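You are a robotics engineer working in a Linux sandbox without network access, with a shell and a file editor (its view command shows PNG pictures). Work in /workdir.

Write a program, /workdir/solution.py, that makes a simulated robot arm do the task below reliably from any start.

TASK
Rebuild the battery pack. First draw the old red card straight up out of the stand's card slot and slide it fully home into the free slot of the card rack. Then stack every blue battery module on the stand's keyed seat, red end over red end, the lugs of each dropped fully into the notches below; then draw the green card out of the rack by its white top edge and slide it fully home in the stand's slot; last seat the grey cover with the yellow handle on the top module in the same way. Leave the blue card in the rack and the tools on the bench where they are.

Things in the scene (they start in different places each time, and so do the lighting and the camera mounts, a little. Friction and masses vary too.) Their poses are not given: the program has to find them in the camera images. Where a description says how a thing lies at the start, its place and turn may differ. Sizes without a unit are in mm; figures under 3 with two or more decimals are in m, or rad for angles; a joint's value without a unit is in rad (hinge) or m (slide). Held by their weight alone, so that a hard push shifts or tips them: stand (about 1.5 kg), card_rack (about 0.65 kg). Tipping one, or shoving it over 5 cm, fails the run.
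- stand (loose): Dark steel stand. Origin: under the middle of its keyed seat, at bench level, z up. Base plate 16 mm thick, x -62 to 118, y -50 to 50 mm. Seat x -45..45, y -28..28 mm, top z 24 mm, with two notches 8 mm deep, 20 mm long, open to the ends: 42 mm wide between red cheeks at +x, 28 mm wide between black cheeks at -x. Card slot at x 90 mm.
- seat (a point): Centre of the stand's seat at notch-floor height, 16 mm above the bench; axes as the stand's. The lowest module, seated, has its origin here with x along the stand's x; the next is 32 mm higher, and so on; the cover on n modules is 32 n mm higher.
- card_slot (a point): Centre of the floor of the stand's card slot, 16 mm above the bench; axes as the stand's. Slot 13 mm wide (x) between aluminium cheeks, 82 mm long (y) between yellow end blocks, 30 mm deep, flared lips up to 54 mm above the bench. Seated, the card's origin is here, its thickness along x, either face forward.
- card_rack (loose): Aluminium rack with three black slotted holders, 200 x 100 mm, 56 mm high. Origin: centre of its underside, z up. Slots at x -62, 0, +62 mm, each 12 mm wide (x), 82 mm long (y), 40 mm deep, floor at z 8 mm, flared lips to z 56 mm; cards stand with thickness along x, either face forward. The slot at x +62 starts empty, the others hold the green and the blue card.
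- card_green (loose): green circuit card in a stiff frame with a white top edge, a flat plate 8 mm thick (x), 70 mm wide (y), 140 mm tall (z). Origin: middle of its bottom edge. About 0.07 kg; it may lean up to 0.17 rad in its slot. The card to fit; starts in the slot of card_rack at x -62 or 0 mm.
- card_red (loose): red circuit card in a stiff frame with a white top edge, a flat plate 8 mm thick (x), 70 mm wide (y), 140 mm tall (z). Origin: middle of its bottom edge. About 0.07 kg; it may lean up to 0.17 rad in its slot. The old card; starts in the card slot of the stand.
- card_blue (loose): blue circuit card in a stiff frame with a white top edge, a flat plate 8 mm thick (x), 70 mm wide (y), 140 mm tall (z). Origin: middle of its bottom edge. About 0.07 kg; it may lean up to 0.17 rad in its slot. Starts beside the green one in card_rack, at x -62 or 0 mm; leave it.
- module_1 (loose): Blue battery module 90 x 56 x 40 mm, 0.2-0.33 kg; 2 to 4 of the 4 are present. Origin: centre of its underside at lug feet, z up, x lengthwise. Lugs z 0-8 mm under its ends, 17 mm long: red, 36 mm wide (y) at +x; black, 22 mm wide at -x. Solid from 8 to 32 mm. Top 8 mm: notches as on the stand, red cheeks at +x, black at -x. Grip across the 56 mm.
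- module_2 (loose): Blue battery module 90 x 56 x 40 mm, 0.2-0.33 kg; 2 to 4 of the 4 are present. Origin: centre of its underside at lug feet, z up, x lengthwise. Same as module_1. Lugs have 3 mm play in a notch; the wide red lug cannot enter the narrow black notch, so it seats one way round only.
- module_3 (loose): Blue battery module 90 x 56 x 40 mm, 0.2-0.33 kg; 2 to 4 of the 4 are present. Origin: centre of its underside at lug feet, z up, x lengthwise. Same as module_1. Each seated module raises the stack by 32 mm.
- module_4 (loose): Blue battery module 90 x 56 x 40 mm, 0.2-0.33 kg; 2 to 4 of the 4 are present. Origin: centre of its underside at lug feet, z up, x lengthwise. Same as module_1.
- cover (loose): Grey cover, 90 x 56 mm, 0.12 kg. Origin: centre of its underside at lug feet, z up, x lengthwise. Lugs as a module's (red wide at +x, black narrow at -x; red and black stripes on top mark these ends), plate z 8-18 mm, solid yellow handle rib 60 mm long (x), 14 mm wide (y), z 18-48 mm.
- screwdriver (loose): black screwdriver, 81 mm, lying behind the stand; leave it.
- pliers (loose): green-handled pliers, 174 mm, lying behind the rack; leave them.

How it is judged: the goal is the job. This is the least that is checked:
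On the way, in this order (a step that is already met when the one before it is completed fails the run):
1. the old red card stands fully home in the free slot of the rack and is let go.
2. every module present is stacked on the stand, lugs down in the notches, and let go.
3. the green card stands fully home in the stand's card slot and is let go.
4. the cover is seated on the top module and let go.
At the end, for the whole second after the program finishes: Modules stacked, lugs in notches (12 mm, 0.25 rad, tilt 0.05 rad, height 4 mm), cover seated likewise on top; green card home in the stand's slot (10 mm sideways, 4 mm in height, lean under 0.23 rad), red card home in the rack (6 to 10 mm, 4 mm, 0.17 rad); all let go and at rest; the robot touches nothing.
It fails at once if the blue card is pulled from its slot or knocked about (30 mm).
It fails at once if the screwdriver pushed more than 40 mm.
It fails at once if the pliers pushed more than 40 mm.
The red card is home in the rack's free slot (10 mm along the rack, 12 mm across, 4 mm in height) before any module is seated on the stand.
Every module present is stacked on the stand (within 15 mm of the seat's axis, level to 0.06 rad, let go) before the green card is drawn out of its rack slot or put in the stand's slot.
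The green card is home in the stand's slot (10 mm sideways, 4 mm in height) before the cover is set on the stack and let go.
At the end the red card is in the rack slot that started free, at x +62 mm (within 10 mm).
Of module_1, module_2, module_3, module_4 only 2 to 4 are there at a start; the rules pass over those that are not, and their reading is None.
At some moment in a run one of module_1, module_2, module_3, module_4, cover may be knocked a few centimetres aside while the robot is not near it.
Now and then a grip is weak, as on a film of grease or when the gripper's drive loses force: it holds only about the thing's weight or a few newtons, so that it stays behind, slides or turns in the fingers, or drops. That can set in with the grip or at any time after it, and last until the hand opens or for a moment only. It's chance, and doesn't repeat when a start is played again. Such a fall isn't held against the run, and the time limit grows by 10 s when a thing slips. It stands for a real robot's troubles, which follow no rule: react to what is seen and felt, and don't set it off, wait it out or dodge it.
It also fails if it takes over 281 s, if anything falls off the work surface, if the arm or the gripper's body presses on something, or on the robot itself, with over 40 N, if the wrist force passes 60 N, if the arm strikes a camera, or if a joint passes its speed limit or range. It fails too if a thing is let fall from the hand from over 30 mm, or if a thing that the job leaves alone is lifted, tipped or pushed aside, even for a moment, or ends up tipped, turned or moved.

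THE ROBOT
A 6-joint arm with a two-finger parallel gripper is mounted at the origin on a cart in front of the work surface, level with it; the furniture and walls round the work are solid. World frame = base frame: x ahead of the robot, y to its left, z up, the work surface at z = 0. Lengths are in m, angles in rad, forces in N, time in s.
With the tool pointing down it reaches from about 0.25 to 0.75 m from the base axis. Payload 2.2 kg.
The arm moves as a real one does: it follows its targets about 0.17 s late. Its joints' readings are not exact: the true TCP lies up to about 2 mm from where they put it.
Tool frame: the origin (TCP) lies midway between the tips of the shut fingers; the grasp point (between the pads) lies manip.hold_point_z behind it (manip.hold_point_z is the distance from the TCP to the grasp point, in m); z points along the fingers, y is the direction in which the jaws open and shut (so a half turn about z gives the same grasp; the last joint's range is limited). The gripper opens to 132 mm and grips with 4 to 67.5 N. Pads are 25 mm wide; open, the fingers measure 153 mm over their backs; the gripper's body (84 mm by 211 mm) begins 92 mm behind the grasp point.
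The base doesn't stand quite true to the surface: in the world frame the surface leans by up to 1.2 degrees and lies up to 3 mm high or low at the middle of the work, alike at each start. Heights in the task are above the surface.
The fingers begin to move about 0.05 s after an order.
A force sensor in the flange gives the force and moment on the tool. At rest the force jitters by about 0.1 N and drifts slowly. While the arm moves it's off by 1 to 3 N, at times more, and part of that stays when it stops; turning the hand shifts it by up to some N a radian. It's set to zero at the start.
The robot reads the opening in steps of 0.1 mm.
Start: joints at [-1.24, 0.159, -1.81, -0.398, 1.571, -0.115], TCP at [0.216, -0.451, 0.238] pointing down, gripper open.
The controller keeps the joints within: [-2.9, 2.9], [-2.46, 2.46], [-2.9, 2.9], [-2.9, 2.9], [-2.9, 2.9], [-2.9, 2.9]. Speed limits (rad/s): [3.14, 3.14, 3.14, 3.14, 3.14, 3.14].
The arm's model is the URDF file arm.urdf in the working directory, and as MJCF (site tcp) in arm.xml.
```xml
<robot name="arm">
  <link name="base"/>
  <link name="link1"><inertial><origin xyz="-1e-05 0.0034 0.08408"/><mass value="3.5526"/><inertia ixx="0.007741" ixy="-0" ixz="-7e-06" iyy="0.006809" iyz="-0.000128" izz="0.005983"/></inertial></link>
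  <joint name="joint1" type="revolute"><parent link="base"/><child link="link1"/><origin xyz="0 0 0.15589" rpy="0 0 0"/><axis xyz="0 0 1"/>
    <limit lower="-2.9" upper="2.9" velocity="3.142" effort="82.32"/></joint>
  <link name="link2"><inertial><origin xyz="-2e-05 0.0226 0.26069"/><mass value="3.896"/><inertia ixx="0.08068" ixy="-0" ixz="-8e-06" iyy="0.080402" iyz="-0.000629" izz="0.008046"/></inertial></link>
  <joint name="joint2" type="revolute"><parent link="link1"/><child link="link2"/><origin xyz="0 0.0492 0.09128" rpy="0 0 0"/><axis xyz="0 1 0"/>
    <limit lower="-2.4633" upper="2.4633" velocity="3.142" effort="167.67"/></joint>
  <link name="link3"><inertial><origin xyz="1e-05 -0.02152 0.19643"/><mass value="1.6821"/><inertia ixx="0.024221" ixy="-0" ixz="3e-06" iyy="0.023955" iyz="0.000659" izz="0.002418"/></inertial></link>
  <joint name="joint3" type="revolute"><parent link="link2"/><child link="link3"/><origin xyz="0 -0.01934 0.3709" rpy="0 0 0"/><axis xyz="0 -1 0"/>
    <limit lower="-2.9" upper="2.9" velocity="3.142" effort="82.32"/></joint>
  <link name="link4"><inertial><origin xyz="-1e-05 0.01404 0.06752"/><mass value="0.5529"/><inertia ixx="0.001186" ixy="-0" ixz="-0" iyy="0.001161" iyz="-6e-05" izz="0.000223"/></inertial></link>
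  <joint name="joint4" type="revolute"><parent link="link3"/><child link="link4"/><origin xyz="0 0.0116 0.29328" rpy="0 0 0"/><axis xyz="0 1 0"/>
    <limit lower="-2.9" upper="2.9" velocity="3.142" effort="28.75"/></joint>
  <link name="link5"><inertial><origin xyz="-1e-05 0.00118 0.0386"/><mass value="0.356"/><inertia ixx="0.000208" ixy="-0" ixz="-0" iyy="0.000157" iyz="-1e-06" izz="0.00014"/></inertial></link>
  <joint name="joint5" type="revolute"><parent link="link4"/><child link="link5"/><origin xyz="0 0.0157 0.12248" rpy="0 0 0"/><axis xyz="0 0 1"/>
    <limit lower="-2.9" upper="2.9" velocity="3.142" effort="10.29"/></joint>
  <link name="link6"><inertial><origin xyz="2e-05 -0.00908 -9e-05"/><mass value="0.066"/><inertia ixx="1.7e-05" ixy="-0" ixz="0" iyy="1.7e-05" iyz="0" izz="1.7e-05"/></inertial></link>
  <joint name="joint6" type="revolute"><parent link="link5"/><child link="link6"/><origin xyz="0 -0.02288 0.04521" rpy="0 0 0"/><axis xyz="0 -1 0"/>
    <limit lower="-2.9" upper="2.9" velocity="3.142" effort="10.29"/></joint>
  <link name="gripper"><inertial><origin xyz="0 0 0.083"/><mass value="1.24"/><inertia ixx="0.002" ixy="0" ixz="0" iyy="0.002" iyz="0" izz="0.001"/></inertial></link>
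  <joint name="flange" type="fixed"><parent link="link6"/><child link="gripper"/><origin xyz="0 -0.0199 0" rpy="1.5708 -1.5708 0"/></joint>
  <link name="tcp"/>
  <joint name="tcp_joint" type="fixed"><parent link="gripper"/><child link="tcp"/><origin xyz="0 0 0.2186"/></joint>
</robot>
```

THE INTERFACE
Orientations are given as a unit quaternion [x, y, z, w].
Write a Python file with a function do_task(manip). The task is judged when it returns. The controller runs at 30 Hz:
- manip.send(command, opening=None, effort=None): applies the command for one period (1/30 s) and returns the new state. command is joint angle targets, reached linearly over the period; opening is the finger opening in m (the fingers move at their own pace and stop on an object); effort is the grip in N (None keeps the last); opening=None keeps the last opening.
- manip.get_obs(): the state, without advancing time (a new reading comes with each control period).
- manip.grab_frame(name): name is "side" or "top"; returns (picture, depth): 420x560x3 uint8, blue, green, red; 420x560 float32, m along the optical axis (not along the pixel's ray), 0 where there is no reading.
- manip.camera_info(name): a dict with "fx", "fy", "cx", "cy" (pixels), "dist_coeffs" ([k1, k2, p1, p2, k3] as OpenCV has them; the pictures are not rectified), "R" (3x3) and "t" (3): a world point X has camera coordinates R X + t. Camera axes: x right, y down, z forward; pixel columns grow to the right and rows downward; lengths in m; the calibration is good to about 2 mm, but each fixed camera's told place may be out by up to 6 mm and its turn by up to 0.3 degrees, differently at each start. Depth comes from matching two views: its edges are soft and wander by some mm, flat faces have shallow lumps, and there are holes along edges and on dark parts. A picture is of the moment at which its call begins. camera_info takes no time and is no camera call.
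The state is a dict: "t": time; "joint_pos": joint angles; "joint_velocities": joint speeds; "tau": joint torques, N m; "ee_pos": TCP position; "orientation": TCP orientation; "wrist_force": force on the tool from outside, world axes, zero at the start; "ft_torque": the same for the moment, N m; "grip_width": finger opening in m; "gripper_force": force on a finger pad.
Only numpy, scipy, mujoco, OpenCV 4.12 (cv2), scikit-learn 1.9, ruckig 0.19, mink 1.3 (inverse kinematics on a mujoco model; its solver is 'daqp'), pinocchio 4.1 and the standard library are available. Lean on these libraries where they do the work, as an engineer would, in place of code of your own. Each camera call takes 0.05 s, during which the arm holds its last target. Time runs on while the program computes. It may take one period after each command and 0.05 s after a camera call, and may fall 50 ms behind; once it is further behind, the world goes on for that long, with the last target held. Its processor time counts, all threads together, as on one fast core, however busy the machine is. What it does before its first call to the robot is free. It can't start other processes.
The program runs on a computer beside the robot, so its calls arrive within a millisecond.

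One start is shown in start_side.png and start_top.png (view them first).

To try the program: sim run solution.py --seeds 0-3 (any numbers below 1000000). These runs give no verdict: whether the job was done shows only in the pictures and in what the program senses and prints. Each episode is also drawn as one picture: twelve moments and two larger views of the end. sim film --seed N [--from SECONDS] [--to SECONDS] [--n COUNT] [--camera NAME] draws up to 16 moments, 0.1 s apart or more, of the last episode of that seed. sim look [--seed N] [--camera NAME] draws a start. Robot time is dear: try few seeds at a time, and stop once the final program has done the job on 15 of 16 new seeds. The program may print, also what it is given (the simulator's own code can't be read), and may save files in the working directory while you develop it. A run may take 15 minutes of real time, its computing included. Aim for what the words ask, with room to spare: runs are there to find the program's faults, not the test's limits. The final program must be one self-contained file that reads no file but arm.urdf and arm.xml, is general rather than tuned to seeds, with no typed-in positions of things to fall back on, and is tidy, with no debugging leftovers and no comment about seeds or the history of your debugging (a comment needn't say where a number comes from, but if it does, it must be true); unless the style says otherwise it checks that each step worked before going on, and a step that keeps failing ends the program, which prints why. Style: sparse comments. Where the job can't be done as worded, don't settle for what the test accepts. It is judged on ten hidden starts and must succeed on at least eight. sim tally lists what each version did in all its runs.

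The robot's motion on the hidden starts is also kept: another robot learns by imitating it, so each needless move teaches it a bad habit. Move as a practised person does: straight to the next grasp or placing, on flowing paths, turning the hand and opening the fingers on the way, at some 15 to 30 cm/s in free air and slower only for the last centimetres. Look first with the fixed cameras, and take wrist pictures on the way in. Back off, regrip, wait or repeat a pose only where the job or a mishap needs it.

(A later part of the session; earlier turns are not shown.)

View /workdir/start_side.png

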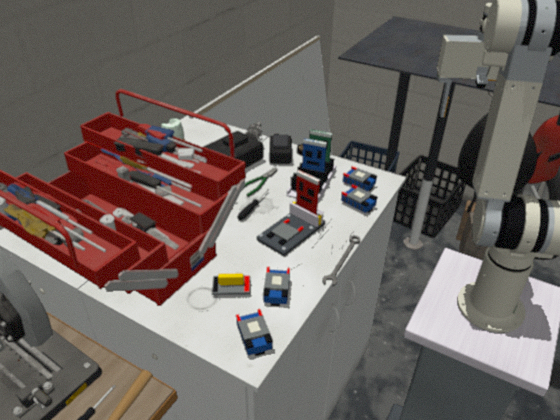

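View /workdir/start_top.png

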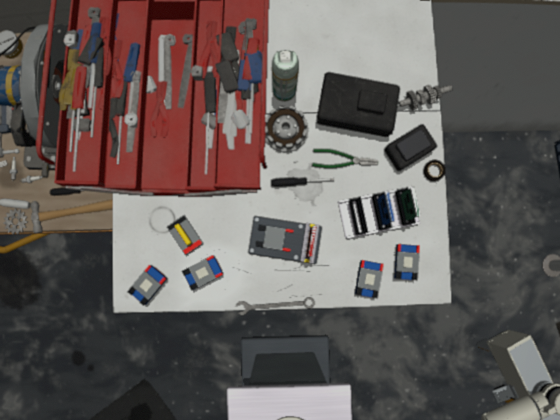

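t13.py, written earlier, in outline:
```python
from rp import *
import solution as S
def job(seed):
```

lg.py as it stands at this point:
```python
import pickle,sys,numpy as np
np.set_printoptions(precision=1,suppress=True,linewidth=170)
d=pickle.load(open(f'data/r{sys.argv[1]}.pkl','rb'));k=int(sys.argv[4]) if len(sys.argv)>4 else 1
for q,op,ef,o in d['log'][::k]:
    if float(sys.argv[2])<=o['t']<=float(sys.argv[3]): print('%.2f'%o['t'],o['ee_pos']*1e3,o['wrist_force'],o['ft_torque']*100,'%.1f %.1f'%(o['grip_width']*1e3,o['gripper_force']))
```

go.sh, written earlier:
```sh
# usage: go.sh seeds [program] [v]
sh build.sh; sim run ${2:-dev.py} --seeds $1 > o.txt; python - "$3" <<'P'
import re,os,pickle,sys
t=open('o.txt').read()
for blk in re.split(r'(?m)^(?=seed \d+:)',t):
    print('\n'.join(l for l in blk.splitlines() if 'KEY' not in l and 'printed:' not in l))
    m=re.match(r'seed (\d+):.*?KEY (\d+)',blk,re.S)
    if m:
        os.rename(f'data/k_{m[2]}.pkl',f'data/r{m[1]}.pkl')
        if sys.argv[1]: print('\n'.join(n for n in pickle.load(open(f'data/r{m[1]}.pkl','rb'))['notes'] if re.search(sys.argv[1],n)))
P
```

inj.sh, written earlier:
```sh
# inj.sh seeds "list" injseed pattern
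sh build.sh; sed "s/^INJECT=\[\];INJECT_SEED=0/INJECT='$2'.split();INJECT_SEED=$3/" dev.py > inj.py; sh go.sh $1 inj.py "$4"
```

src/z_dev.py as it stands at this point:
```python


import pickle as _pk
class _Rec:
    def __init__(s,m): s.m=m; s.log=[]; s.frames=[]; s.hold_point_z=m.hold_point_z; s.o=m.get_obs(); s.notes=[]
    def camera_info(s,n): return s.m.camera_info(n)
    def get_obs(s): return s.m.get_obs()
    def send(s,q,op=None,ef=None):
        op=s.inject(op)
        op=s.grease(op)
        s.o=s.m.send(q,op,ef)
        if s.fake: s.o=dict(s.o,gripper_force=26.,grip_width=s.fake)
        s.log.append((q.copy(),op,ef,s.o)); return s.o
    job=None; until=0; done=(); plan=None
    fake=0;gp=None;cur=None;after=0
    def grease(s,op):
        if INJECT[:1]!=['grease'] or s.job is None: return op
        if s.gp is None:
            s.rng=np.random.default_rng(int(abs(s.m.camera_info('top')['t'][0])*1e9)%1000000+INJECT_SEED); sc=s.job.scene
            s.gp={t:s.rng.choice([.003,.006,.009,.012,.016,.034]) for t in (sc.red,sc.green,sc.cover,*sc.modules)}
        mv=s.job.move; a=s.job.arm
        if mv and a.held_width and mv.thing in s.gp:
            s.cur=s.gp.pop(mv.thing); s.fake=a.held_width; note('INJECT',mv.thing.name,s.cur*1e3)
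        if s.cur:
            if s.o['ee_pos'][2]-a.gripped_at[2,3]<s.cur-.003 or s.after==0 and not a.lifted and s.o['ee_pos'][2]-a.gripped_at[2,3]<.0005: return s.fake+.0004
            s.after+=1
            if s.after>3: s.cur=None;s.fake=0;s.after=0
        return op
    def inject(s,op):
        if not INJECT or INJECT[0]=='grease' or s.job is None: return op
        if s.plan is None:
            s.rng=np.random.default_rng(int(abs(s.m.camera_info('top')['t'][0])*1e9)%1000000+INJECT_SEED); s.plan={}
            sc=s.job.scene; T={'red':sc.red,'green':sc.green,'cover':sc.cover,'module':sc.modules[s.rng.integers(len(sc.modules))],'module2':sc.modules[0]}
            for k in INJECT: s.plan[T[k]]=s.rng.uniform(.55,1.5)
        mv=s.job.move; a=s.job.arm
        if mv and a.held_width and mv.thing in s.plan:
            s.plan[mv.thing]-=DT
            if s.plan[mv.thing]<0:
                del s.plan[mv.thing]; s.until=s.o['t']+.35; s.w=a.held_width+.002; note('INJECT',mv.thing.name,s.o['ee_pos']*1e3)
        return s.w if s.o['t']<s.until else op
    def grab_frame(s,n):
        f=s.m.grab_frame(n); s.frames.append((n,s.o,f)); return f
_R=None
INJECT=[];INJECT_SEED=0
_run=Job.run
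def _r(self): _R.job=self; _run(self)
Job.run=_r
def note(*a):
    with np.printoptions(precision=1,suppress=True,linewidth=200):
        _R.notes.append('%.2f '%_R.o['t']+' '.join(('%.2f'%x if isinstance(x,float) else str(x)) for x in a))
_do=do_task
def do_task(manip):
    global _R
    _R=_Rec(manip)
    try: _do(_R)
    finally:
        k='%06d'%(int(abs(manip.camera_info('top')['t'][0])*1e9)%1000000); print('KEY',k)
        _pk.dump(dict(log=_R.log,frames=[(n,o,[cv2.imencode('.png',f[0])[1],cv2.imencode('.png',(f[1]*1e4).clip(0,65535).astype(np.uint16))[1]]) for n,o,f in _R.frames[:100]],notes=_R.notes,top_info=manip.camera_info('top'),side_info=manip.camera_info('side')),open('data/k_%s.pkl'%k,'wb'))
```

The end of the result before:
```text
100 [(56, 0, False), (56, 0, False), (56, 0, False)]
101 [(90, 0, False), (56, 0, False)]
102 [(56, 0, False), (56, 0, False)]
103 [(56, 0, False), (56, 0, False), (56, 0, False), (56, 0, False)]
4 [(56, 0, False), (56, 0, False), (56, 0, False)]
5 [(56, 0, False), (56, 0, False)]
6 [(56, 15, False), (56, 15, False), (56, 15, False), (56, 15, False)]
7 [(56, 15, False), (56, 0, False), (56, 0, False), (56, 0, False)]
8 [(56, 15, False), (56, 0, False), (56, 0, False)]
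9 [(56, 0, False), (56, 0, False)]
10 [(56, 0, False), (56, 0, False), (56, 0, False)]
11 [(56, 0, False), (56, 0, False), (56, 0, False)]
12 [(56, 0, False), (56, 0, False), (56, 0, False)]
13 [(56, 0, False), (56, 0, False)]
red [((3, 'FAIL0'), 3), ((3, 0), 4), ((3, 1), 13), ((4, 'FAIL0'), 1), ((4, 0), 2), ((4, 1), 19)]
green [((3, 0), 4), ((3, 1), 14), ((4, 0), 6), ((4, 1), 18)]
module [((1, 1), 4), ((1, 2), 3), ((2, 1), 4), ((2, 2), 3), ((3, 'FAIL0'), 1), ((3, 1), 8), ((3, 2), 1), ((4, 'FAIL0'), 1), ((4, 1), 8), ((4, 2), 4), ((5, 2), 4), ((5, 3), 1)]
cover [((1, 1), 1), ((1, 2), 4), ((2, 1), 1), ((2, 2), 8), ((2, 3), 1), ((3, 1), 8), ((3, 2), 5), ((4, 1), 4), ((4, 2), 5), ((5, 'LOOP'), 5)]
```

```bash
cd /workdir && cat > t19.py <<'P'
from t13 import *
j,V=job(101);sc=j.scene;sc.red.T=j.goal(sc.red);th=sc.modules[0];H=sc.height_map(.003,th);G=j.goal(th)
print(th.T[:3,3]*1e3,yaw_of(th.T),sc.rack.T[:3,3]*1e3,yaw_of(sc.rack.T),G[:3,3]*1e3,yaw_of(G))
for g in grasps(MODULE):
    if g.width==56 and lean(g.T)<STEEPEST and g.cost<=1:
        print(round(np.degrees(np.arctan2(g.T[0,2],-g.T[2,2]))),g.cost,round(g.T[1,1]),[round(sc.headroom(H,apply(T@g.T,hand_skin(w)))*1e3) for T,w in ((th.T,80),(th.T,65),(G,71))],[j.arm.posture(place_of(T@g.T)) is not None for T in (th.T,G)])
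P
OMP_NUM_THREADS=1 python t19.py
```

```text
[ 434.8 -299.7   -1.5] -1.2924708753690957 [ 568.2 -281.9    1. ] 1.4462097291982556 [581.9   1.1  15.8] -1.4961161530045481
60 0 -1 [7, 7, -144] [False, True]
60 0 1 [7, 7, -144] [False, True]
60 1 -1 [12, 12, -138] [False, True]
60 1 1 [12, 12, -138] [False, True]
45 0 -1 [6, 6, -121] [False, True]
45 0 1 [6, 6, -121] [False, True]
45 1 -1 [13, 13, -113] [False, True]
45 1 1 [13, 13, -113] [False, True]
30 0 -1 [7, 7, -100] [False, True]
30 0 1 [7, 7, -100] [False, True]
30 1 -1 [16, 16, -91] [False, True]
30 1 1 [16, 16, -91] [False, True]
15 0 -1 [-30, -30, -78] [True, True]
15 0 1 [-30, -30, -78] [True, True]
15 1 -1 [19, 19, -69] [True, True]
15 1 1 [19, 19, -69] [True, True]
0 0 -1 [-34, -34, 9] [True, True]
0 0 1 [-34, -34, 9] [True, True]
0 1 -1 [-24, -24, 19] [True, True]
0 1 1 [-24, -24, 19] [True, True]
-15 0 -1 [-33, -33, 7] [True, True]
-15 0 1 [-33, -33, 7] [True, True]
-15 1 -1 [-23, -23, 16] [True, True]
-15 1 1 [-23, -23, 16] [True, True]
-30 0 -1 [-59, -59, 5] [True, True]
-30 0 1 [-59, -59, 5] [True, True]
-30 1 -1 [-50, -50, 13] [True, True]
-30 1 1 [-50, -50, 13] [True, True]
-45 0 -1 [-79, -79, 4] [True, True]
-45 0 1 [-79, -79, 1] [False, True]
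-45 1 -1 [-65, -65, 11] [True, True]
-45 1 1 [-65, -65, 8] [False, True]
-60 0 -1 [-84, -84, -18] [True, True]
-60 0 1 [-84, -84, -26] [False, True]
-60 1 -1 [-61, -61, -21] [True, True]
-60 1 1 [-61, -61, -21] [False, True]
```

```bash
cd /workdir && sh go.sh 104-107 dev.py '^\S+ (touch|refind|plan|verify module)'
```

```text

seed 104: ran (37.8 s, 1.77 s of it while the program computed)
  peaks (forces smoothed over 0.04 s; joint_speed as a share of its limit): {'wrist_N': 9.88, 'joint_speed': 0.62}
    The pack is rebuilt.
0.12 plan red card 8 0 32 [ 522.    -3.   130.8 -297.9  -11.8    0.4] False
7.37 touch red card -0.39 [-0.2  0.5  3.7] [25.2 -4.4 -0.2] [-0.2 -0.5 -0.4]
7.48 plan module 56 0 80 [ 452.2 -138.6   11.   577.2  252.5  -10.1] False
8.53 verify module [ 0.1 -0.8  0. ] [-0.  0.  0.] 0.91 False [0.37, 1.0]
12.97 touch module 0.20 [ 0.6 -1.1  4.2] [-36.4  15.7   7.9] [-0.2  0.4  0.2]
13.08 plan module 56 0 80 [  421.6   180.4     9.5 -1711.1   260.4    14.3] False
14.13 verify module [ 0. -0.  0.] [-0.   0.   0.3] 0.96 True [0.91]
14.27 verify module [ 1.  -1.6 -0. ] [-0.   0.   0.7] 0.85 False [0.93]
15.50 verify module [ 1.1 -0.6  0. ] [ 0.  -0.  -0.2] 0.98 True [1.0]
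15.60 verify module [-0. -0. -0.] [-0. -0.  0.] 0.98 True [1.0]
16.13 verify module [0. 0. 0.] [ 0.   0.  -0.1] 0.98 True [0.98]
17.63 touch module -0.30 [-0.3  0.6  2. ] [-16.7  -1.    0.5] [-0.   0.2 -0.3]
17.75 plan module 56 0 80 [  438.4   353.3     9.3 -1015.2   252.1    10.5] False
19.10 verify module [-0.1  0.2 -0. ] [ 0.  -0.   0.3] 0.95 True [1.0]
19.17 verify module [-0.9 -0.6  0. ] [ 0.  -0.  -0.3] 0.98 True [0.98]
20.47 verify module [-0.2  0.   0. ] [-0.   0.  -0.1] 0.98 True [1.0]
21.50 verify module [-0.2 -0.   0. ] [ 0.   0.  -0.1] 0.98 True [1.0]
22.97 touch module -0.51 [ 0.5 -1.3  2.1] [-27.7   7.    3.6] [-0.1  0.1 -0.5]
23.08 plan green card 8 0 34 [ 597.9 -272.9  125.9 -102.8  -14.2    6.9] False
24.77 verify module [-0.7 -0.4  0. ] [-0.  -0.  -0.2] 0.98 True [1.0]
24.93 verify module [-0.7 -0.4  0. ] [-0.  -0.  -0.2] 0.98 True [1.0]
29.23 touch green card 0.40 [ 0.1 -2.   4.4] [-28.4  -2.3  -0.2] [-0.1  0.4  0.4]
29.35 plan cover 14 0 38 [ 561.5  322.8   20.5 1225.    -1.9  -14.6] False
32.27 verify module [-0.7  0.8  0. ] [ 0.  -0.  -0.1] 0.98 True [1.0]
33.10 verify module [-0.  0.  0.] [-0.  0.  0.] 0.98 True [1.0]
34.57 touch cover -0.25 [ 0.  -1.4  2.7] [-18.4 -15.2  -1.6] [-0.1  0.1 -0.3]
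seed 105: ran (44.13 s, 1.89 s of it while the program computed)
  peaks (forces smoothed over 0.04 s; joint_speed as a share of its limit): {'wrist_N': 7.29, 'joint_speed': 0.53}
    The pack is rebuilt.
0.12 plan red card 8 0 32 [554.1 -53.2 132.7   2.1 -16.9   0.7] False
7.09 touch red card -1.08 [ 0.4 -0.2  3. ] [15.9 -3.1  0.7] [-0.1 -0.3 -1.1]
7.21 plan module 56 0 80 [  453.4  -344.8    11.6 -1514.3   256.7    16.9] False
8.49 verify module [ 0.1 -0.8  0. ] [-0.   0.   0.4] 0.90 False [0.98]
12.69 touch module 0.28 [ 0.8 -1.3  3.2] [-10.3  23.7   6.7] [-0.1  0.5  0.3]
12.81 plan module 56 0 80 [ 466.   195.     9.2 -985.8  248.8   12.3] False
13.93 verify module [-0.   0.1 -0. ] [ 0.  0. -0.] 0.96 True [1.0]
13.99 verify module [ 0.1 -0.2 -0. ] [-0.  -0.  -2.3] 0.88 False [0.94]
15.32 verify module [ 0.8 -0.1  0. ] [-0.   0.  -0.3] 0.98 True [1.0]
15.43 verify module [ 0.8 -0.1  0. ] [-0.   0.  -0.3] 0.98 True [1.0]
16.02 verify module [ 0.8 -0.  -0. ] [-0.   0.  -0.5] 0.98 True [1.0]
17.52 touch module -0.67 [1.2 0.6 1.8] [-23.4  -4.    6.5] [ 0.   0.3 -0.7]
17.64 plan module 56 0 80 [  389.5  -221.4     9.5 -1721.9   260.3    18. ] False
19.12 verify module [ 1.2 -0.3  0. ] [ 0.  -0.   1.4] 0.81 False [0.98]
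19.19 verify module [-0.6  0.1  0. ] [-0.  -0.  -0.4] 0.98 True [1.0]
19.26 verify module [-0.6  0.1  0. ] [-0.  -0.  -0.4] 0.98 True [1.0]
20.56 verify module [-0.6  0.1  0. ] [ 0.  -0.  -0.4] 0.98 True [1.0]
21.56 verify module [-0.6  0.1 -0. ] [-0.  -0.  -0.4] 0.98 True [1.0]
23.06 touch module -0.31 [-0.4 -1.2  3.5] [-15.5  17.5   1.9] [-0.   0.5 -0.3]
23.18 plan module 56 0 80 [  401.8   361.5     6.9 -1658.     -2.7    17.6] False
24.79 verify module [-0.   0.1 -0. ] [ 0.  -0.   0.2] 0.96 True [0.99]
24.82 verify module [ 0.3 -0.2  0. ] [ 0.  -0.   1.1] 0.97 True [1.0]
24.96 verify module [ 0.3 -0.2  0. ] [ 0.  -0.   1.1] 0.97 True [1.0]
26.26 verify module [ 0.3 -0.2 -0. ] [ 0.  -0.   1.1] 0.97 True [1.0]
27.39 verify module [ 0.3 -0.2 -0. ] [-0.  -0.   1.1] 0.97 True [1.0]
28.99 touch module -1.47 [ 0.7 -0.4  1.7] [-21.6  -5.1  -1.5] [ 0.   0.1 -1.5]
29.11 plan green card 8 0 34 [ 613.9 -307.8  126.4  -42.2  -17.4    1.3] False
30.73 verify module [-1.6 -1.2  0. ] [-0.  -0.  -0.7] 0.97 True [1.0]
30.86 verify module [-0.  -0.1 -0. ] [ 0. -0. -0.] 0.97 True [1.0]
35.19 touch green card 0.64 [-0.7 -0.2  2.1] [-3.2 -2.6  2.5] [0.  0.3 0.6]
35.31 plan cover 14 0 38 [  536.5   299.2    19.7 -1104.3   -11.2    13.7] False
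38.26 verify module [-0.  -0.1  0. ] [ 0.  0. -0.] 0.97 True [1.0]
39.26 verify module [-0.  -0.1  0. ] [ 0.  0. -0.] 0.97 True [1.0]
40.79 touch cover -0.48 [ 1.5 -0.7  3.8] [-28.9  -9.2   1.5] [ 0.   0.4 -0.5]
seed 106: ran (33.42 s, 1.55 s of it while the program computed)
  peaks (forces smoothed over 0.04 s; joint_speed as a share of its limit): {'wrist_N': 6.93, 'joint_speed': 0.53}
    20.8 s: the grip is weak
    The pack is rebuilt.
0.12 plan red card 8 0 34 [484.4 -60.2 132.2 -32.5 -14.5  -0.4] False
6.82 touch red card -0.74 [0.6 0.3 2.6] [17.3 -1.7  0.6] [-0.1 -0.3 -0.7]
6.93 plan module 56 0 80 [465.5 223.4  11.  996.9  -3.5 -14.3] False
8.85 verify module [-0.4  0.   0. ] [-0.   0.   0.4] 0.91 False [0.49, 1.0]
12.28 touch module -0.66 [ 0.8 -0.6  4.3] [-20.6  -8.9  -2.7] [ 0.1  0.5 -0.7]
12.40 plan module 56 0 80 [435.3 357.5   9.5 343.7 -11.9  -9.6] False
13.85 verify module [ 0.1 -0.  -0. ] [0. 0. 0.] 0.94 True [0.89]
13.92 verify module [-1.6 -0.5  0. ] [ 0.  -0.  -0.9] 0.92 True [1.0]
14.05 verify module [-1.6 -0.5  0. ] [ 0.  -0.  -0.9] 0.92 True [1.0]
15.28 verify module [-1.2 -0.3  0. ] [ 0.  -0.  -0.4] 0.95 True [1.0]
15.32 verify module [0. 0. 0.] [0. 0. 0.] 0.95 True [1.0]
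16.32 verify module [-0.4 -0.1  0. ] [ 0.  -0.  -0.4] 0.94 True [1.0]
17.85 touch module -0.96 [1.3 1.7 3.3] [-20.8   5.5  -1.7] [ 0.   0.2 -1. ]
17.97 plan green card 8 0 32 [ 594.4 -245.   127.7 -213.3  -14.7   -5. ] False
19.38 verify module [ 1.  -0.1  0. ] [ 0.  0. -1.] 0.96 True [1.0]
24.58 touch green card 0.76 [-0.  -0.9  4.1] [-23.6   2.3   0.2] [0.1 0.7 0.8]
24.70 plan cover 14 0 38 [ 566.2  300.6   24.8 -875.5 -274.4    8.2] False
27.75 verify module [ 0.1 -0.1  0. ] [-0.   0.   0.4] 0.93 True [1.0]
28.68 verify module [-0. -0. -0.] [-0.  0.  0.] 0.98 True [1.0]
30.22 touch cover -0.54 [ 1.3 -0.3  4.5] [-14.9 -37.1  -5.5] [-0.   0.6 -0.5]
seed 107: ran (39.27 s, 1.67 s of it while the program computed)
  peaks (forces smoothed over 0.04 s; joint_speed as a share of its limit): {'wrist_N': 7.16, 'joint_speed': 0.63}
    14.2 s: the grip is weak
    26.2 s: the grip is weak
    The pack is rebuilt.
seed 104 drawn, picture: /workdir/pics/film_59_104.png
seed 105 drawn, picture: /workdir/pics/film_59_105.png
seed 106 drawn, picture: /workdir/pics/film_59_106.png
seed 107 drawn, picture: /workdir/pics/film_59_107.png
4 run
0.12 plan red card 8 0 32 [544.4 -32.4 132.4 190.1 -14.1 -10.9] False
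6.80 touch red card -0.84 [-0.  -0.4  1.6] [-1.8 -1.7  0.3] [-0.1 -0.1 -0.8]
6.92 plan module 90 9 114 [  435.6  -172.3    13.4 -1033.4   -12.6    10.8] False
7.93 verify module [-0.9  1.   0. ] [ 0.   0.  -1.4] 0.85 False [1.0]
11.63 touch module 0.42 [-1.  -0.4  4.7] [-34.9  11.1   5.9] [0.2 1.2 0.4]
11.75 plan module 56 2 80 [ 500.   214.5   27.6 1225.6  523.   -18.2] False
12.83 verify module [-0.1  0.2 -0. ] [-0.  -0.   2.7] 0.89 False [1.0]
12.97 verify module [ 0.9  0.2 -0. ] [-0.  -0.   0.6] 0.94 True [0.87]
15.10 verify module [-0.3 -0.1  0. ] [-0.  -0.  -0.4] 0.98 True [1.0]
15.53 verify module [-0.3 -0.1  0. ] [-0.  -0.  -0.4] 0.98 True [1.0]
17.10 touch module 0.01 [ 0.9 -1.8  2.8] [-25.2 -19.6  -3.2] [0.1 0.3 0. ]
17.22 plan module 56 2 80 [ 455.7 -372.2   30.5 -337.   -15.9    1.5] False
19.17 verify module [ 0.2 -0.4  0. ] [-0.  -0.   0.1] 0.94 True [1.0]
19.23 verify module [-1.  -0.4  0. ] [-0.  0. -0.] 0.98 True [1.0]
19.37 verify module [-0.  0.  0.] [-0. -0.  0.] 0.98 True [1.0]
20.53 verify module [-0.  0. -0.] [ 0.  0. -0.] 0.98 True [1.0]
22.07 verify module [-0.  0. -0.] [0. 0. 0.] 0.98 True [1.0]
23.53 touch module 0.53 [-0.3 -1.2  3.8] [-15.    4.7  -0.2] [0.1 0.6 0.5]
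23.65 plan green card 8 0 32 [ 594.2 -217.   127.   175.6  -14.2   -9.1] False
24.87 verify module [ 0.9 -0.4  0. ] [-0.   0.   0.4] 0.98 True [1.0]
29.93 touch green card 0.47 [-0.5 -0.6  3.1] [-19.7   4.9  -1. ] [0.2 0.4 0.5]
30.05 plan cover 14 0 38 [ 464.9  381.7   19.7 -548.8  -15.     4.6] False
32.13 verify module [ 0. -0.  0.] [-0.  -0.   0.1] 0.98 True [1.0]
33.33 verify module [-0. -0.  0.] [0.  0.  0.1] 0.98 True [1.0]
34.40 verify module [ 0. -0.  0.] [ 0. -0.  0.] 0.98 True [1.0]
35.93 touch cover -0.95 [ 0.6 -1.8  4.5] [-51.    9.5   5.1] [ 0.1  0.4 -1. ]
```

```bash
cd /workdir && python lg.py 106 20.4 21.8 1 | awk '{print $1,$(NF-1),$NF}' | paste -sd' '; python lg.py 107 13.8 15.2 1 | awk '{print $1,$(NF-1),$NF}' | paste -sd' '; python lg.py 107 25.8 27.2 1 | awk '{print $1,$(NF-1),$NF}' | paste -sd' '; python lg.py 100 3.8 6.6 2 | awk '{print $1,$(NF-1),$NF}' | paste -sd' '
```

View /workdir/pics/film_59_107.png

```text
20.42 22.4 0.0 20.45 14.5 0.0 20.48 7.9 26.4 20.52 7.9 26.0 20.55 7.9 26.0 20.58 7.9 26.0 20.62 7.9 26.0 20.65 7.9 26.0 20.68 7.9 26.0 20.72 7.9 21.6 20.75 7.9 20.6 20.78 7.9 20.4 20.82 9.0 0.0 20.85 13.8 0.0 20.88 16.8 0.0 20.92 18.4 0.0 20.95 19.1 0.0 20.98 19.5 0.0 21.02 19.8 0.0 21.05 19.8 0.0 21.08 19.9 0.0 21.12 19.9 0.0 21.15 19.9 0.0 21.18 19.9 0.0 21.27 19.9 0.0 21.35 10.2 0.0 21.38 7.9 26.0 21.42 7.9 26.0 21.45 7.9 26.0 21.48 7.9 26.0 21.52 7.9 26.0 21.55 7.9 26.0 21.58 7.9 26.0 21.62 7.9 26.0 21.65 7.9 26.0 21.68 7.9 26.0 21.72 7.9 26.0 21.75 7.9 26.0 21.78 7.9 26.0
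13.82 80.0 0.0 13.90 70.4 0.0 13.93 62.5 0.0 13.97 55.9 26.1 14.00 55.9 26.0 14.03 55.9 26.0 14.07 55.9 26.0 14.10 55.9 26.0 14.13 55.9 26.0 14.17 55.9 19.4 14.20 55.9 11.7 14.23 57.0 0.0 14.27 61.8 0.0 14.30 64.9 0.0 14.33 66.4 0.0 14.37 67.1 0.0 14.40 67.5 0.0 14.43 67.8 0.0 14.47 67.8 0.0 14.50 67.9 0.0 14.53 67.9 0.0 14.57 67.9 0.0 14.60 67.9 0.0 14.68 67.9 0.0 14.77 58.2 0.0 14.80 55.9 26.0 14.83 55.9 26.0 14.87 55.9 26.0 14.90 55.9 26.0 14.93 55.9 26.0 14.97 55.9 26.0 15.00 55.9 26.0 15.03 55.9 26.0 15.07 55.9 26.0 15.10 55.9 26.0 15.13 55.9 26.0 15.17 55.9 26.0 15.20 55.9 26.0
25.82 32.0 0.0 25.90 22.4 0.0 25.93 14.5 0.0 25.97 7.9 27.2 26.00 7.9 26.0 26.03 7.9 26.0 26.07 7.9 26.0 26.10 7.9 26.0 26.13 7.9 26.0 26.17 7.9 19.5 26.20 8.0 6.2 26.23 9.0 0.0 26.27 13.8 0.0 26.30 16.9 0.0 26.33 18.4 0.0 26.37 19.1 0.0 26.40 19.5 0.0 26.43 19.8 0.0 26.47 19.8 0.0 26.50 19.9 0.0 26.53 19.9 0.0 26.57 19.9 0.0 26.60 19.9 0.0 26.68 19.9 0.0 26.77 10.2 0.0 26.80 7.9 26.0 26.83 7.9 26.0 26.87 7.9 26.0 26.90 7.9 26.0 26.93 7.9 26.0 26.97 7.9 26.0 27.00 7.9 26.0 27.03 7.9 26.0 27.07 7.9 26.0 27.10 7.9 26.0 27.13 7.9 26.0 27.17 7.9 26.0 27.20 7.9 26.0
3.80 32.0 0.0 3.97 22.4 0.0 4.03 7.9 27.4 4.10 7.9 26.0 4.17 7.9 26.0 4.23 7.9 26.0 4.30 7.9 26.0 4.37 7.9 26.0 4.43 7.9 26.0 4.50 7.9 26.0 4.62 8.0 6.2 4.73 7.9 26.0 4.80 7.9 26.0 4.87 7.9 26.0 4.93 7.9 26.0 5.00 7.9 26.0 5.07 7.9 26.0 5.13 7.9 26.0 5.20 7.9 26.0 5.27 7.9 26.0 5.33 7.9 26.0 5.40 7.9 26.0 5.47 7.9 26.0 5.53 7.9 26.0 5.60 7.9 26.0 5.67 7.9 26.0 5.73 7.9 26.0 5.80 7.9 26.0 5.87 7.9 26.0 5.93 7.9 26.0 6.00 7.9 26.0 6.07 7.9 26.0 6.13 7.9 26.0 6.20 7.9 26.0 6.27 7.9 26.0 6.33 7.9 26.0 6.40 7.9 26.0 6.47 7.9 26.0 6.53 7.9 26.0
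```

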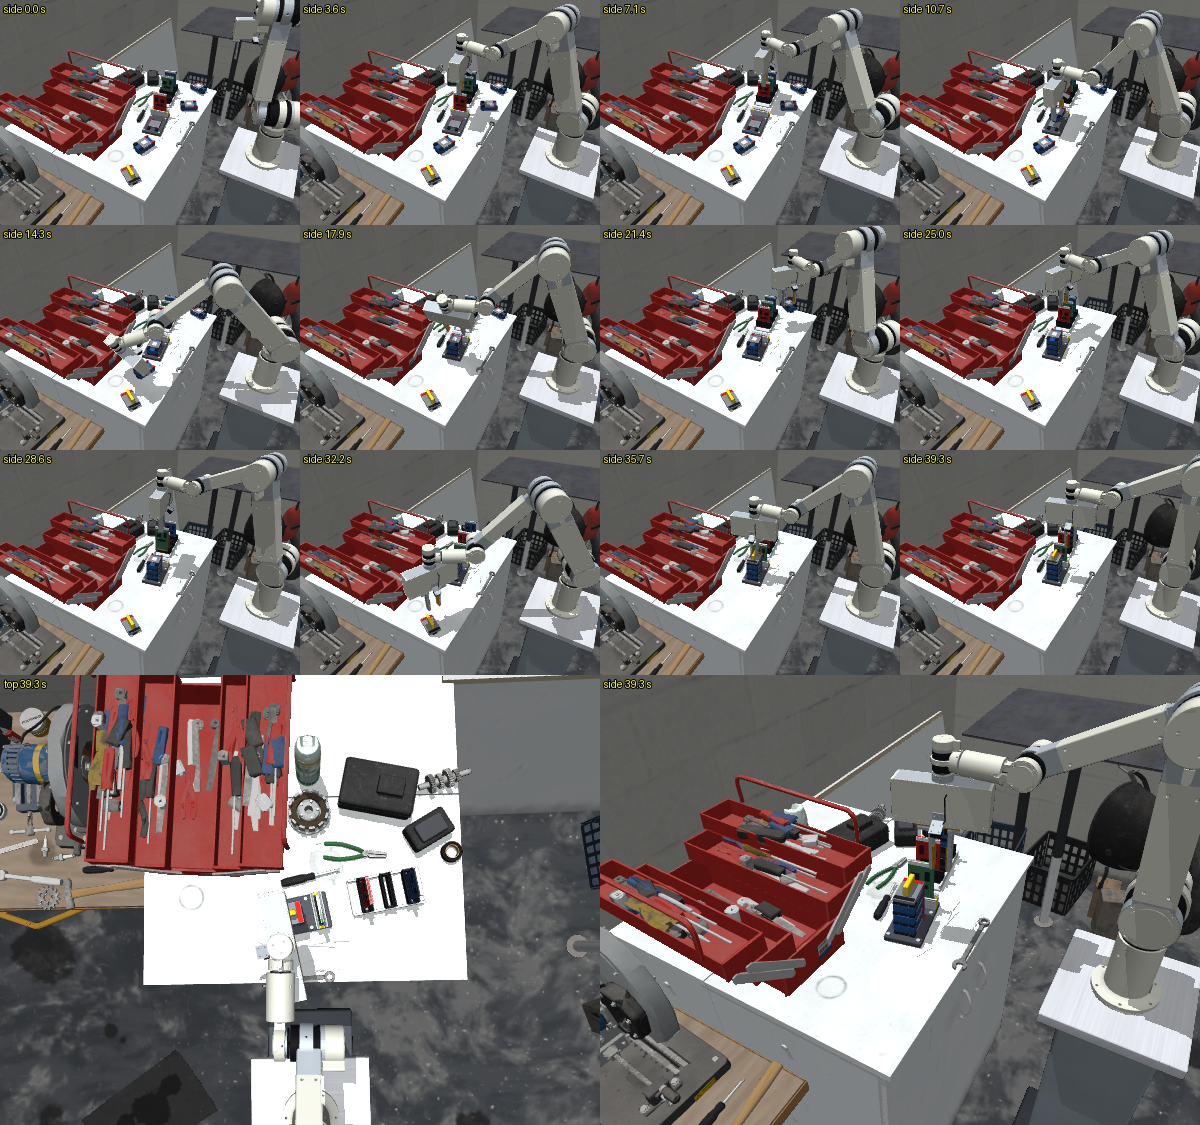

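```bash
cd /workdir && cat >> src/z_dev.py <<'P'
_cs=Job.check_stack
def _c(self,view):
    top=self.stack()[0][-1:]
    if 'stack' in INJECT and top and self.move and not self.move.thing.is_card and self.arm.obs['ee_pos'][2]>.05:
        INJECT.remove('stack'); self.scene.lost.append(top[0]); note('INJECT stack'); return False
    return _cs(self,view)
Job.check_stack=_c
P
sed -i "s/for k in INJECT: s.plan\[T\[k\]\]/for k in [k for k in INJECT if k in T]: s.plan[T[k]]/" src/z_dev.py
sh inj.sh 100 "stack green" 3 '^\S+ (touch|refind|plan|INJECT)'; sh inj.sh 102 "grease" 5 '^\S+ (touch|refind|inhand|INJECT)'; sh inj.sh 106 "module cover" 2 '^\S+ (touch|refind|plan|INJECT)'
```

```text

seed 100: ran (60.76 s, 5.47 s of it while the program computed)
  peaks (forces smoothed over 0.04 s; joint_speed as a share of its limit): {'wrist_N': 7.29, 'joint_speed': 0.66}
    15.4 s: the stack has been disturbed
    22.6 s: the grip is weak
    29.1 s: the grip is weak
    36.7 s: the grip is lost
    The pack is rebuilt.
seed 100 drawn, picture: /workdir/pics/film_60_100.png
1 run
0.12 plan red card 8 0 32 [ 492.4  -57.4  131.  -364.8  -14.1    2.3] False
6.72 touch red card -0.97 [ 0.3 -0.8  3.6] [19.2 -7.9  0.9] [-0.2 -0.3 -1. ]
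6.83 plan module 56 0 80 [ 448.4 -205.1   10.9  310.8  -11.8   -9.1] False
11.82 touch module 0.49 [-0.2 -2.8  5. ] [-47.9  -4.7   3.8] [-0.2  0.4  0.5]
11.93 plan module 56 0 80 [  513.2   263.8     9.  -1798.4    -1.8    15. ] False
12.25 refind cover False [(0.97, 0.02, [437.0, 204.0, -4.0]), (0.38, 0.23, [421.0, 190.0, -5.0])]
12.45 plan module 56 0 80 [  516.8   266.5     9.3 -1760.4    -2.     14.8] False
15.45 INJECT stack
17.68 touch module 1.20 [ 0.9 -0.5  2.4] [-19.6 -11.9   0.1] [-0.1  0.4  1.2]
19.53 refind module True [(0.92, 0.06, [528.0, 25.0, 12.0]), (0.95, 0.01, [526.0, 26.0, 15.0]), (0.93, 0.01, [516.0, 267.0, -3.0]), (0.65, 0.01, [517.0, 267.0, -3.0])]
19.53 refind module True [(0.93, 0.01, [516.0, 267.0, -3.0]), (0.93, 0.01, [516.0, 267.0, -3.0]), (0.93, 0.01, [516.0, 267.0, -3.0]), (0.65, 0.01, [517.0, 267.0, -3.0])]
19.53 plan module 56 0 80 [  516.3   266.9     9.5 -1768.7    -1.7    14.8] False
25.87 touch module -0.56 [ 0.6 -1.6  4.6] [-43.9 -15.8  -1.8] [-0.1  0.4 -0.6]
25.98 plan module 56 0 80 [  401.6  -355.4    10.8 -2048.8     2.7    14.5] False
32.70 touch module 0.46 [ 0.1 -0.9  2.6] [-19.2   0.3   2. ] [-0.   0.2  0.5]
32.82 plan green card 8 0 34 [ 594.3 -227.6  126.4  139.1  -14.1    0.3] False
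36.13 INJECT green card [ 591.6 -225.7  175.5]
38.63 refind green card True [(-0.19, 0.02, [560.0, -165.0, 1.0]), (0.9, 0.16, [597.0, -260.0, 7.0]), (0.5, 0.32, [590.0, -271.0, 21.0]), (0.62, 0.2, [588.0, -256.0, 17.0])]
38.63 plan green card 8 0 32 [ 588.7 -242.   122.6   97.5  -55.5 -153.6] False
46.88 touch green card -0.40 [ 0.6 -0.6  3.8] [-38.2 -12.6   0.2] [-0.1  0.4 -0.4]
48.57 refind green card True [(0.87, 0.02, [495.0, -56.0, 15.0]), (0.9, 0.02, [497.0, -57.0, 15.0]), (0.9, 0.02, [496.0, -57.0, 15.0]), (0.84, 0.2, [484.0, -41.0, 15.0])]
48.57 refind rack True [(0.46, 0.02, [591.0, -259.0, 1.0]), (0.5, 0.02, [583.0, -195.0, 1.0])]
48.57 refind red card True [(-0.05, 0.05, [583.0, -166.0, 9.0]), (0.6, 0.11, [586.0, -179.0, 29.0]), (0.68, 2.86, [578.0, -182.0, 154.0]), (0.63, 0.11, [586.0, -180.0, 25.0])]
48.57 refind blue card True [(0.04, 0.03, [596.0, -289.0, 10.0]), (0.7, 0.24, [608.0, -336.0, 29.0]), (0.81, 0.14, [602.0, -305.0, 13.0]), (0.81, 0.13, [597.0, -306.0, 12.0])]
50.75 refind rack True [(0.88, 0.02, [590.0, -254.0, 1.0]), (0.55, 0.02, [583.0, -194.0, 1.0])]
50.75 refind red card True [(0.57, 2.78, [582.0, -208.0, 149.0]), (0.89, 0.01, [583.0, -192.0, 9.0]), (0.89, 0.02, [583.0, -192.0, 9.0]), (0.67, 0.29, [592.0, -218.0, 25.0])]
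50.75 refind blue card True [(0.58, 0.02, [610.0, -350.0, 2.0]), (0.74, 0.2, [606.0, -331.0, 27.0]), (0.79, 0.16, [602.0, -329.0, 22.0]), (0.89, 0.07, [599.0, -314.0, 10.0])]
50.75 plan cover 14 0 38 [436.5 205.4  19.  604.6 -10.1 -12.5] False
57.01 touch cover -0.76 [ 0.9 -2.6  3.6] [-26.   -0.    3.8] [-0.1  0.3 -0.8]

seed 102: ran (50.97 s, 4.0 s of it while the program computed)
  peaks (forces smoothed over 0.04 s; joint_speed as a share of its limit): {'wrist_N': 23.76, 'joint_speed': 0.45}
    39.6 s: the grip is lost
    The pack is rebuilt.
seed 102 drawn, picture: /workdir/pics/film_61_102.png
1 run
3.75 INJECT red card 12.00
4.48 inhand [ 0.   3.7 -4.1] [ 2.6 -0.  -0. ] 0.75 0.80
5.12 touch red card 65.01 [-1.  -0.7  9.7] [-16.3   7.4  -1.2] [10.6  3.  65.1]
7.62 touch red card 17.09 [-0.7  1.4  9.9] [39.8 -3.2  0.1] [-2.4 -0.8 17.1]
9.37 refind red card True [(0.56, 0.04, [612.0, -198.0, 28.0]), (0.93, 0.03, [611.0, -197.0, 9.0]), (0.93, 0.04, [611.0, -197.0, 9.0])]
11.93 refind module False [(0.96, 0.01, [537.0, 336.0, -1.0]), (0.18, 0.15, [502.0, 307.0, -3.0])]
13.53 INJECT module 6.00
15.03 inhand [-1.3 -0.  -8.4] [-0.   6.2 -0. ] 0.65 0.77
16.36 touch module 11.60 [-0.2 -2.8  6. ] [-72.9   1.8   2.2] [ 0.1  0.5 11.6]
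18.14 refind module True [(0.86, 0.11, [545.0, 8.0, 8.0]), (0.95, 0.07, [539.0, 11.0, 18.0]), (0.98, 0.01, [541.0, 9.0, 16.0]), (0.72, 0.01, [541.0, 9.0, 16.0])]
21.27 INJECT module 9.00
22.93 inhand [  0.1   0.  -20.4] [-0.   6.6  0. ] 0.29 0.83
24.70 touch module -0.31 [ 0.7 -1.   3.4] [-32.7  15.9   2.8] [-0.2  0.2 -0.3]
26.45 refind module True [(0.98, 0.01, [540.0, 12.0, 48.0]), (0.98, 0.01, [540.0, 12.0, 48.0]), (0.72, 0.01, [540.0, 12.0, 48.0])]
29.72 INJECT green card 6.00
31.45 inhand [  0.    1.  -16.1] [-0.5 -0.  -0. ] 0.61 0.88
34.25 touch green card 0.59 [0.6 0.9 2.7] [ 7.5 -5.1  0.7] [0.  0.1 0.6]
35.97 refind green card True [(0.93, 0.02, [523.0, -78.0, 15.0]), (0.93, 0.02, [524.0, -78.0, 15.0]), (0.93, 0.02, [523.0, -78.0, 15.0])]
38.95 INJECT cover 34.00
41.53 refind cover True [(0.98, 0.01, [450.0, -371.0, -1.0]), (0.29, 0.28, [454.0, -364.0, 3.0]), (0.98, 0.01, [450.0, -371.0, -1.0]), (0.98, 0.01, [450.0, -371.0, -1.0]), (0.98, 0.01, [450.0, -371.0, -1.0])]
46.06 inhand [-0.2 -0.   1. ] [0.  3.1 0. ] 0.85 0.86
47.62 touch cover -0.38 [ 0.5 -2.7  5.7] [-61.7 -11.6  -0.3] [-0.1  0.5 -0.4]

seed 106: stopped at 93.39 s: the program stopped with an error, or used up its computing time (93.39 s, 5.86 s of it while the program computed)
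  peaks (forces smoothed over 0.04 s; joint_speed as a share of its limit): {'wrist_N': 6.43, 'joint_speed': 0.66}
    Traceback (most recent call last):
      File "/workdir/inj.py", line 1895, in do_task
        _pk.dump(dict(log=_R.log,frames=[(n,o,[cv2.imencode('.png',f[0])[1],cv2.imencode('.png',(f[1]*1e4).clip(0,65535).astype(np.uint16))[1]]) for n,o,f in _R.frames[:100]],notes=_R.notes,top_info=manip.camera_info('top'),side_info=manip.camera_info('side')),open('data/k_%s.pkl'%k,'wb'))
        ~~~~~~~~^^^^^^^^^^^^^^^^^^^^^^^^^^^^^^^^^^^^^^^^^^^^^^^^^^^^^^^^^^^^^^^^^^^^^^^^^^^^^^^^^^^^^^^^^^^^^^^^^^^^^^^^^^^^^^^^^^^^^^^^^^^^^^^^^^^^^^^^^^^^^^^^^^^^^^^^^^^^^^^^^^^^^^^^^^^^^^^^^^^^^^^^^^^^^^^^^^^^^^^^^^^^^^^^^^^^^^^^^^^^^^^^^^^^^^^^^^^^^^^^^^^^^^^^^^^^^^^^^^^^^^^^^^^^^^^^^^
    OSError: [Errno 27] File too large
    11.1 s: the grip is lost
    26.1 s: the grip is weak
    34.2 s: the grip is lost
    Stopped: the cover could not be placed after many tries
seed 106 drawn, picture: /workdir/pics/film_62_106.png
1 run
Traceback (most recent call last):
  File "<stdin>", line 8, in <module>
_pickle.UnpicklingError: pickle data was truncated
```

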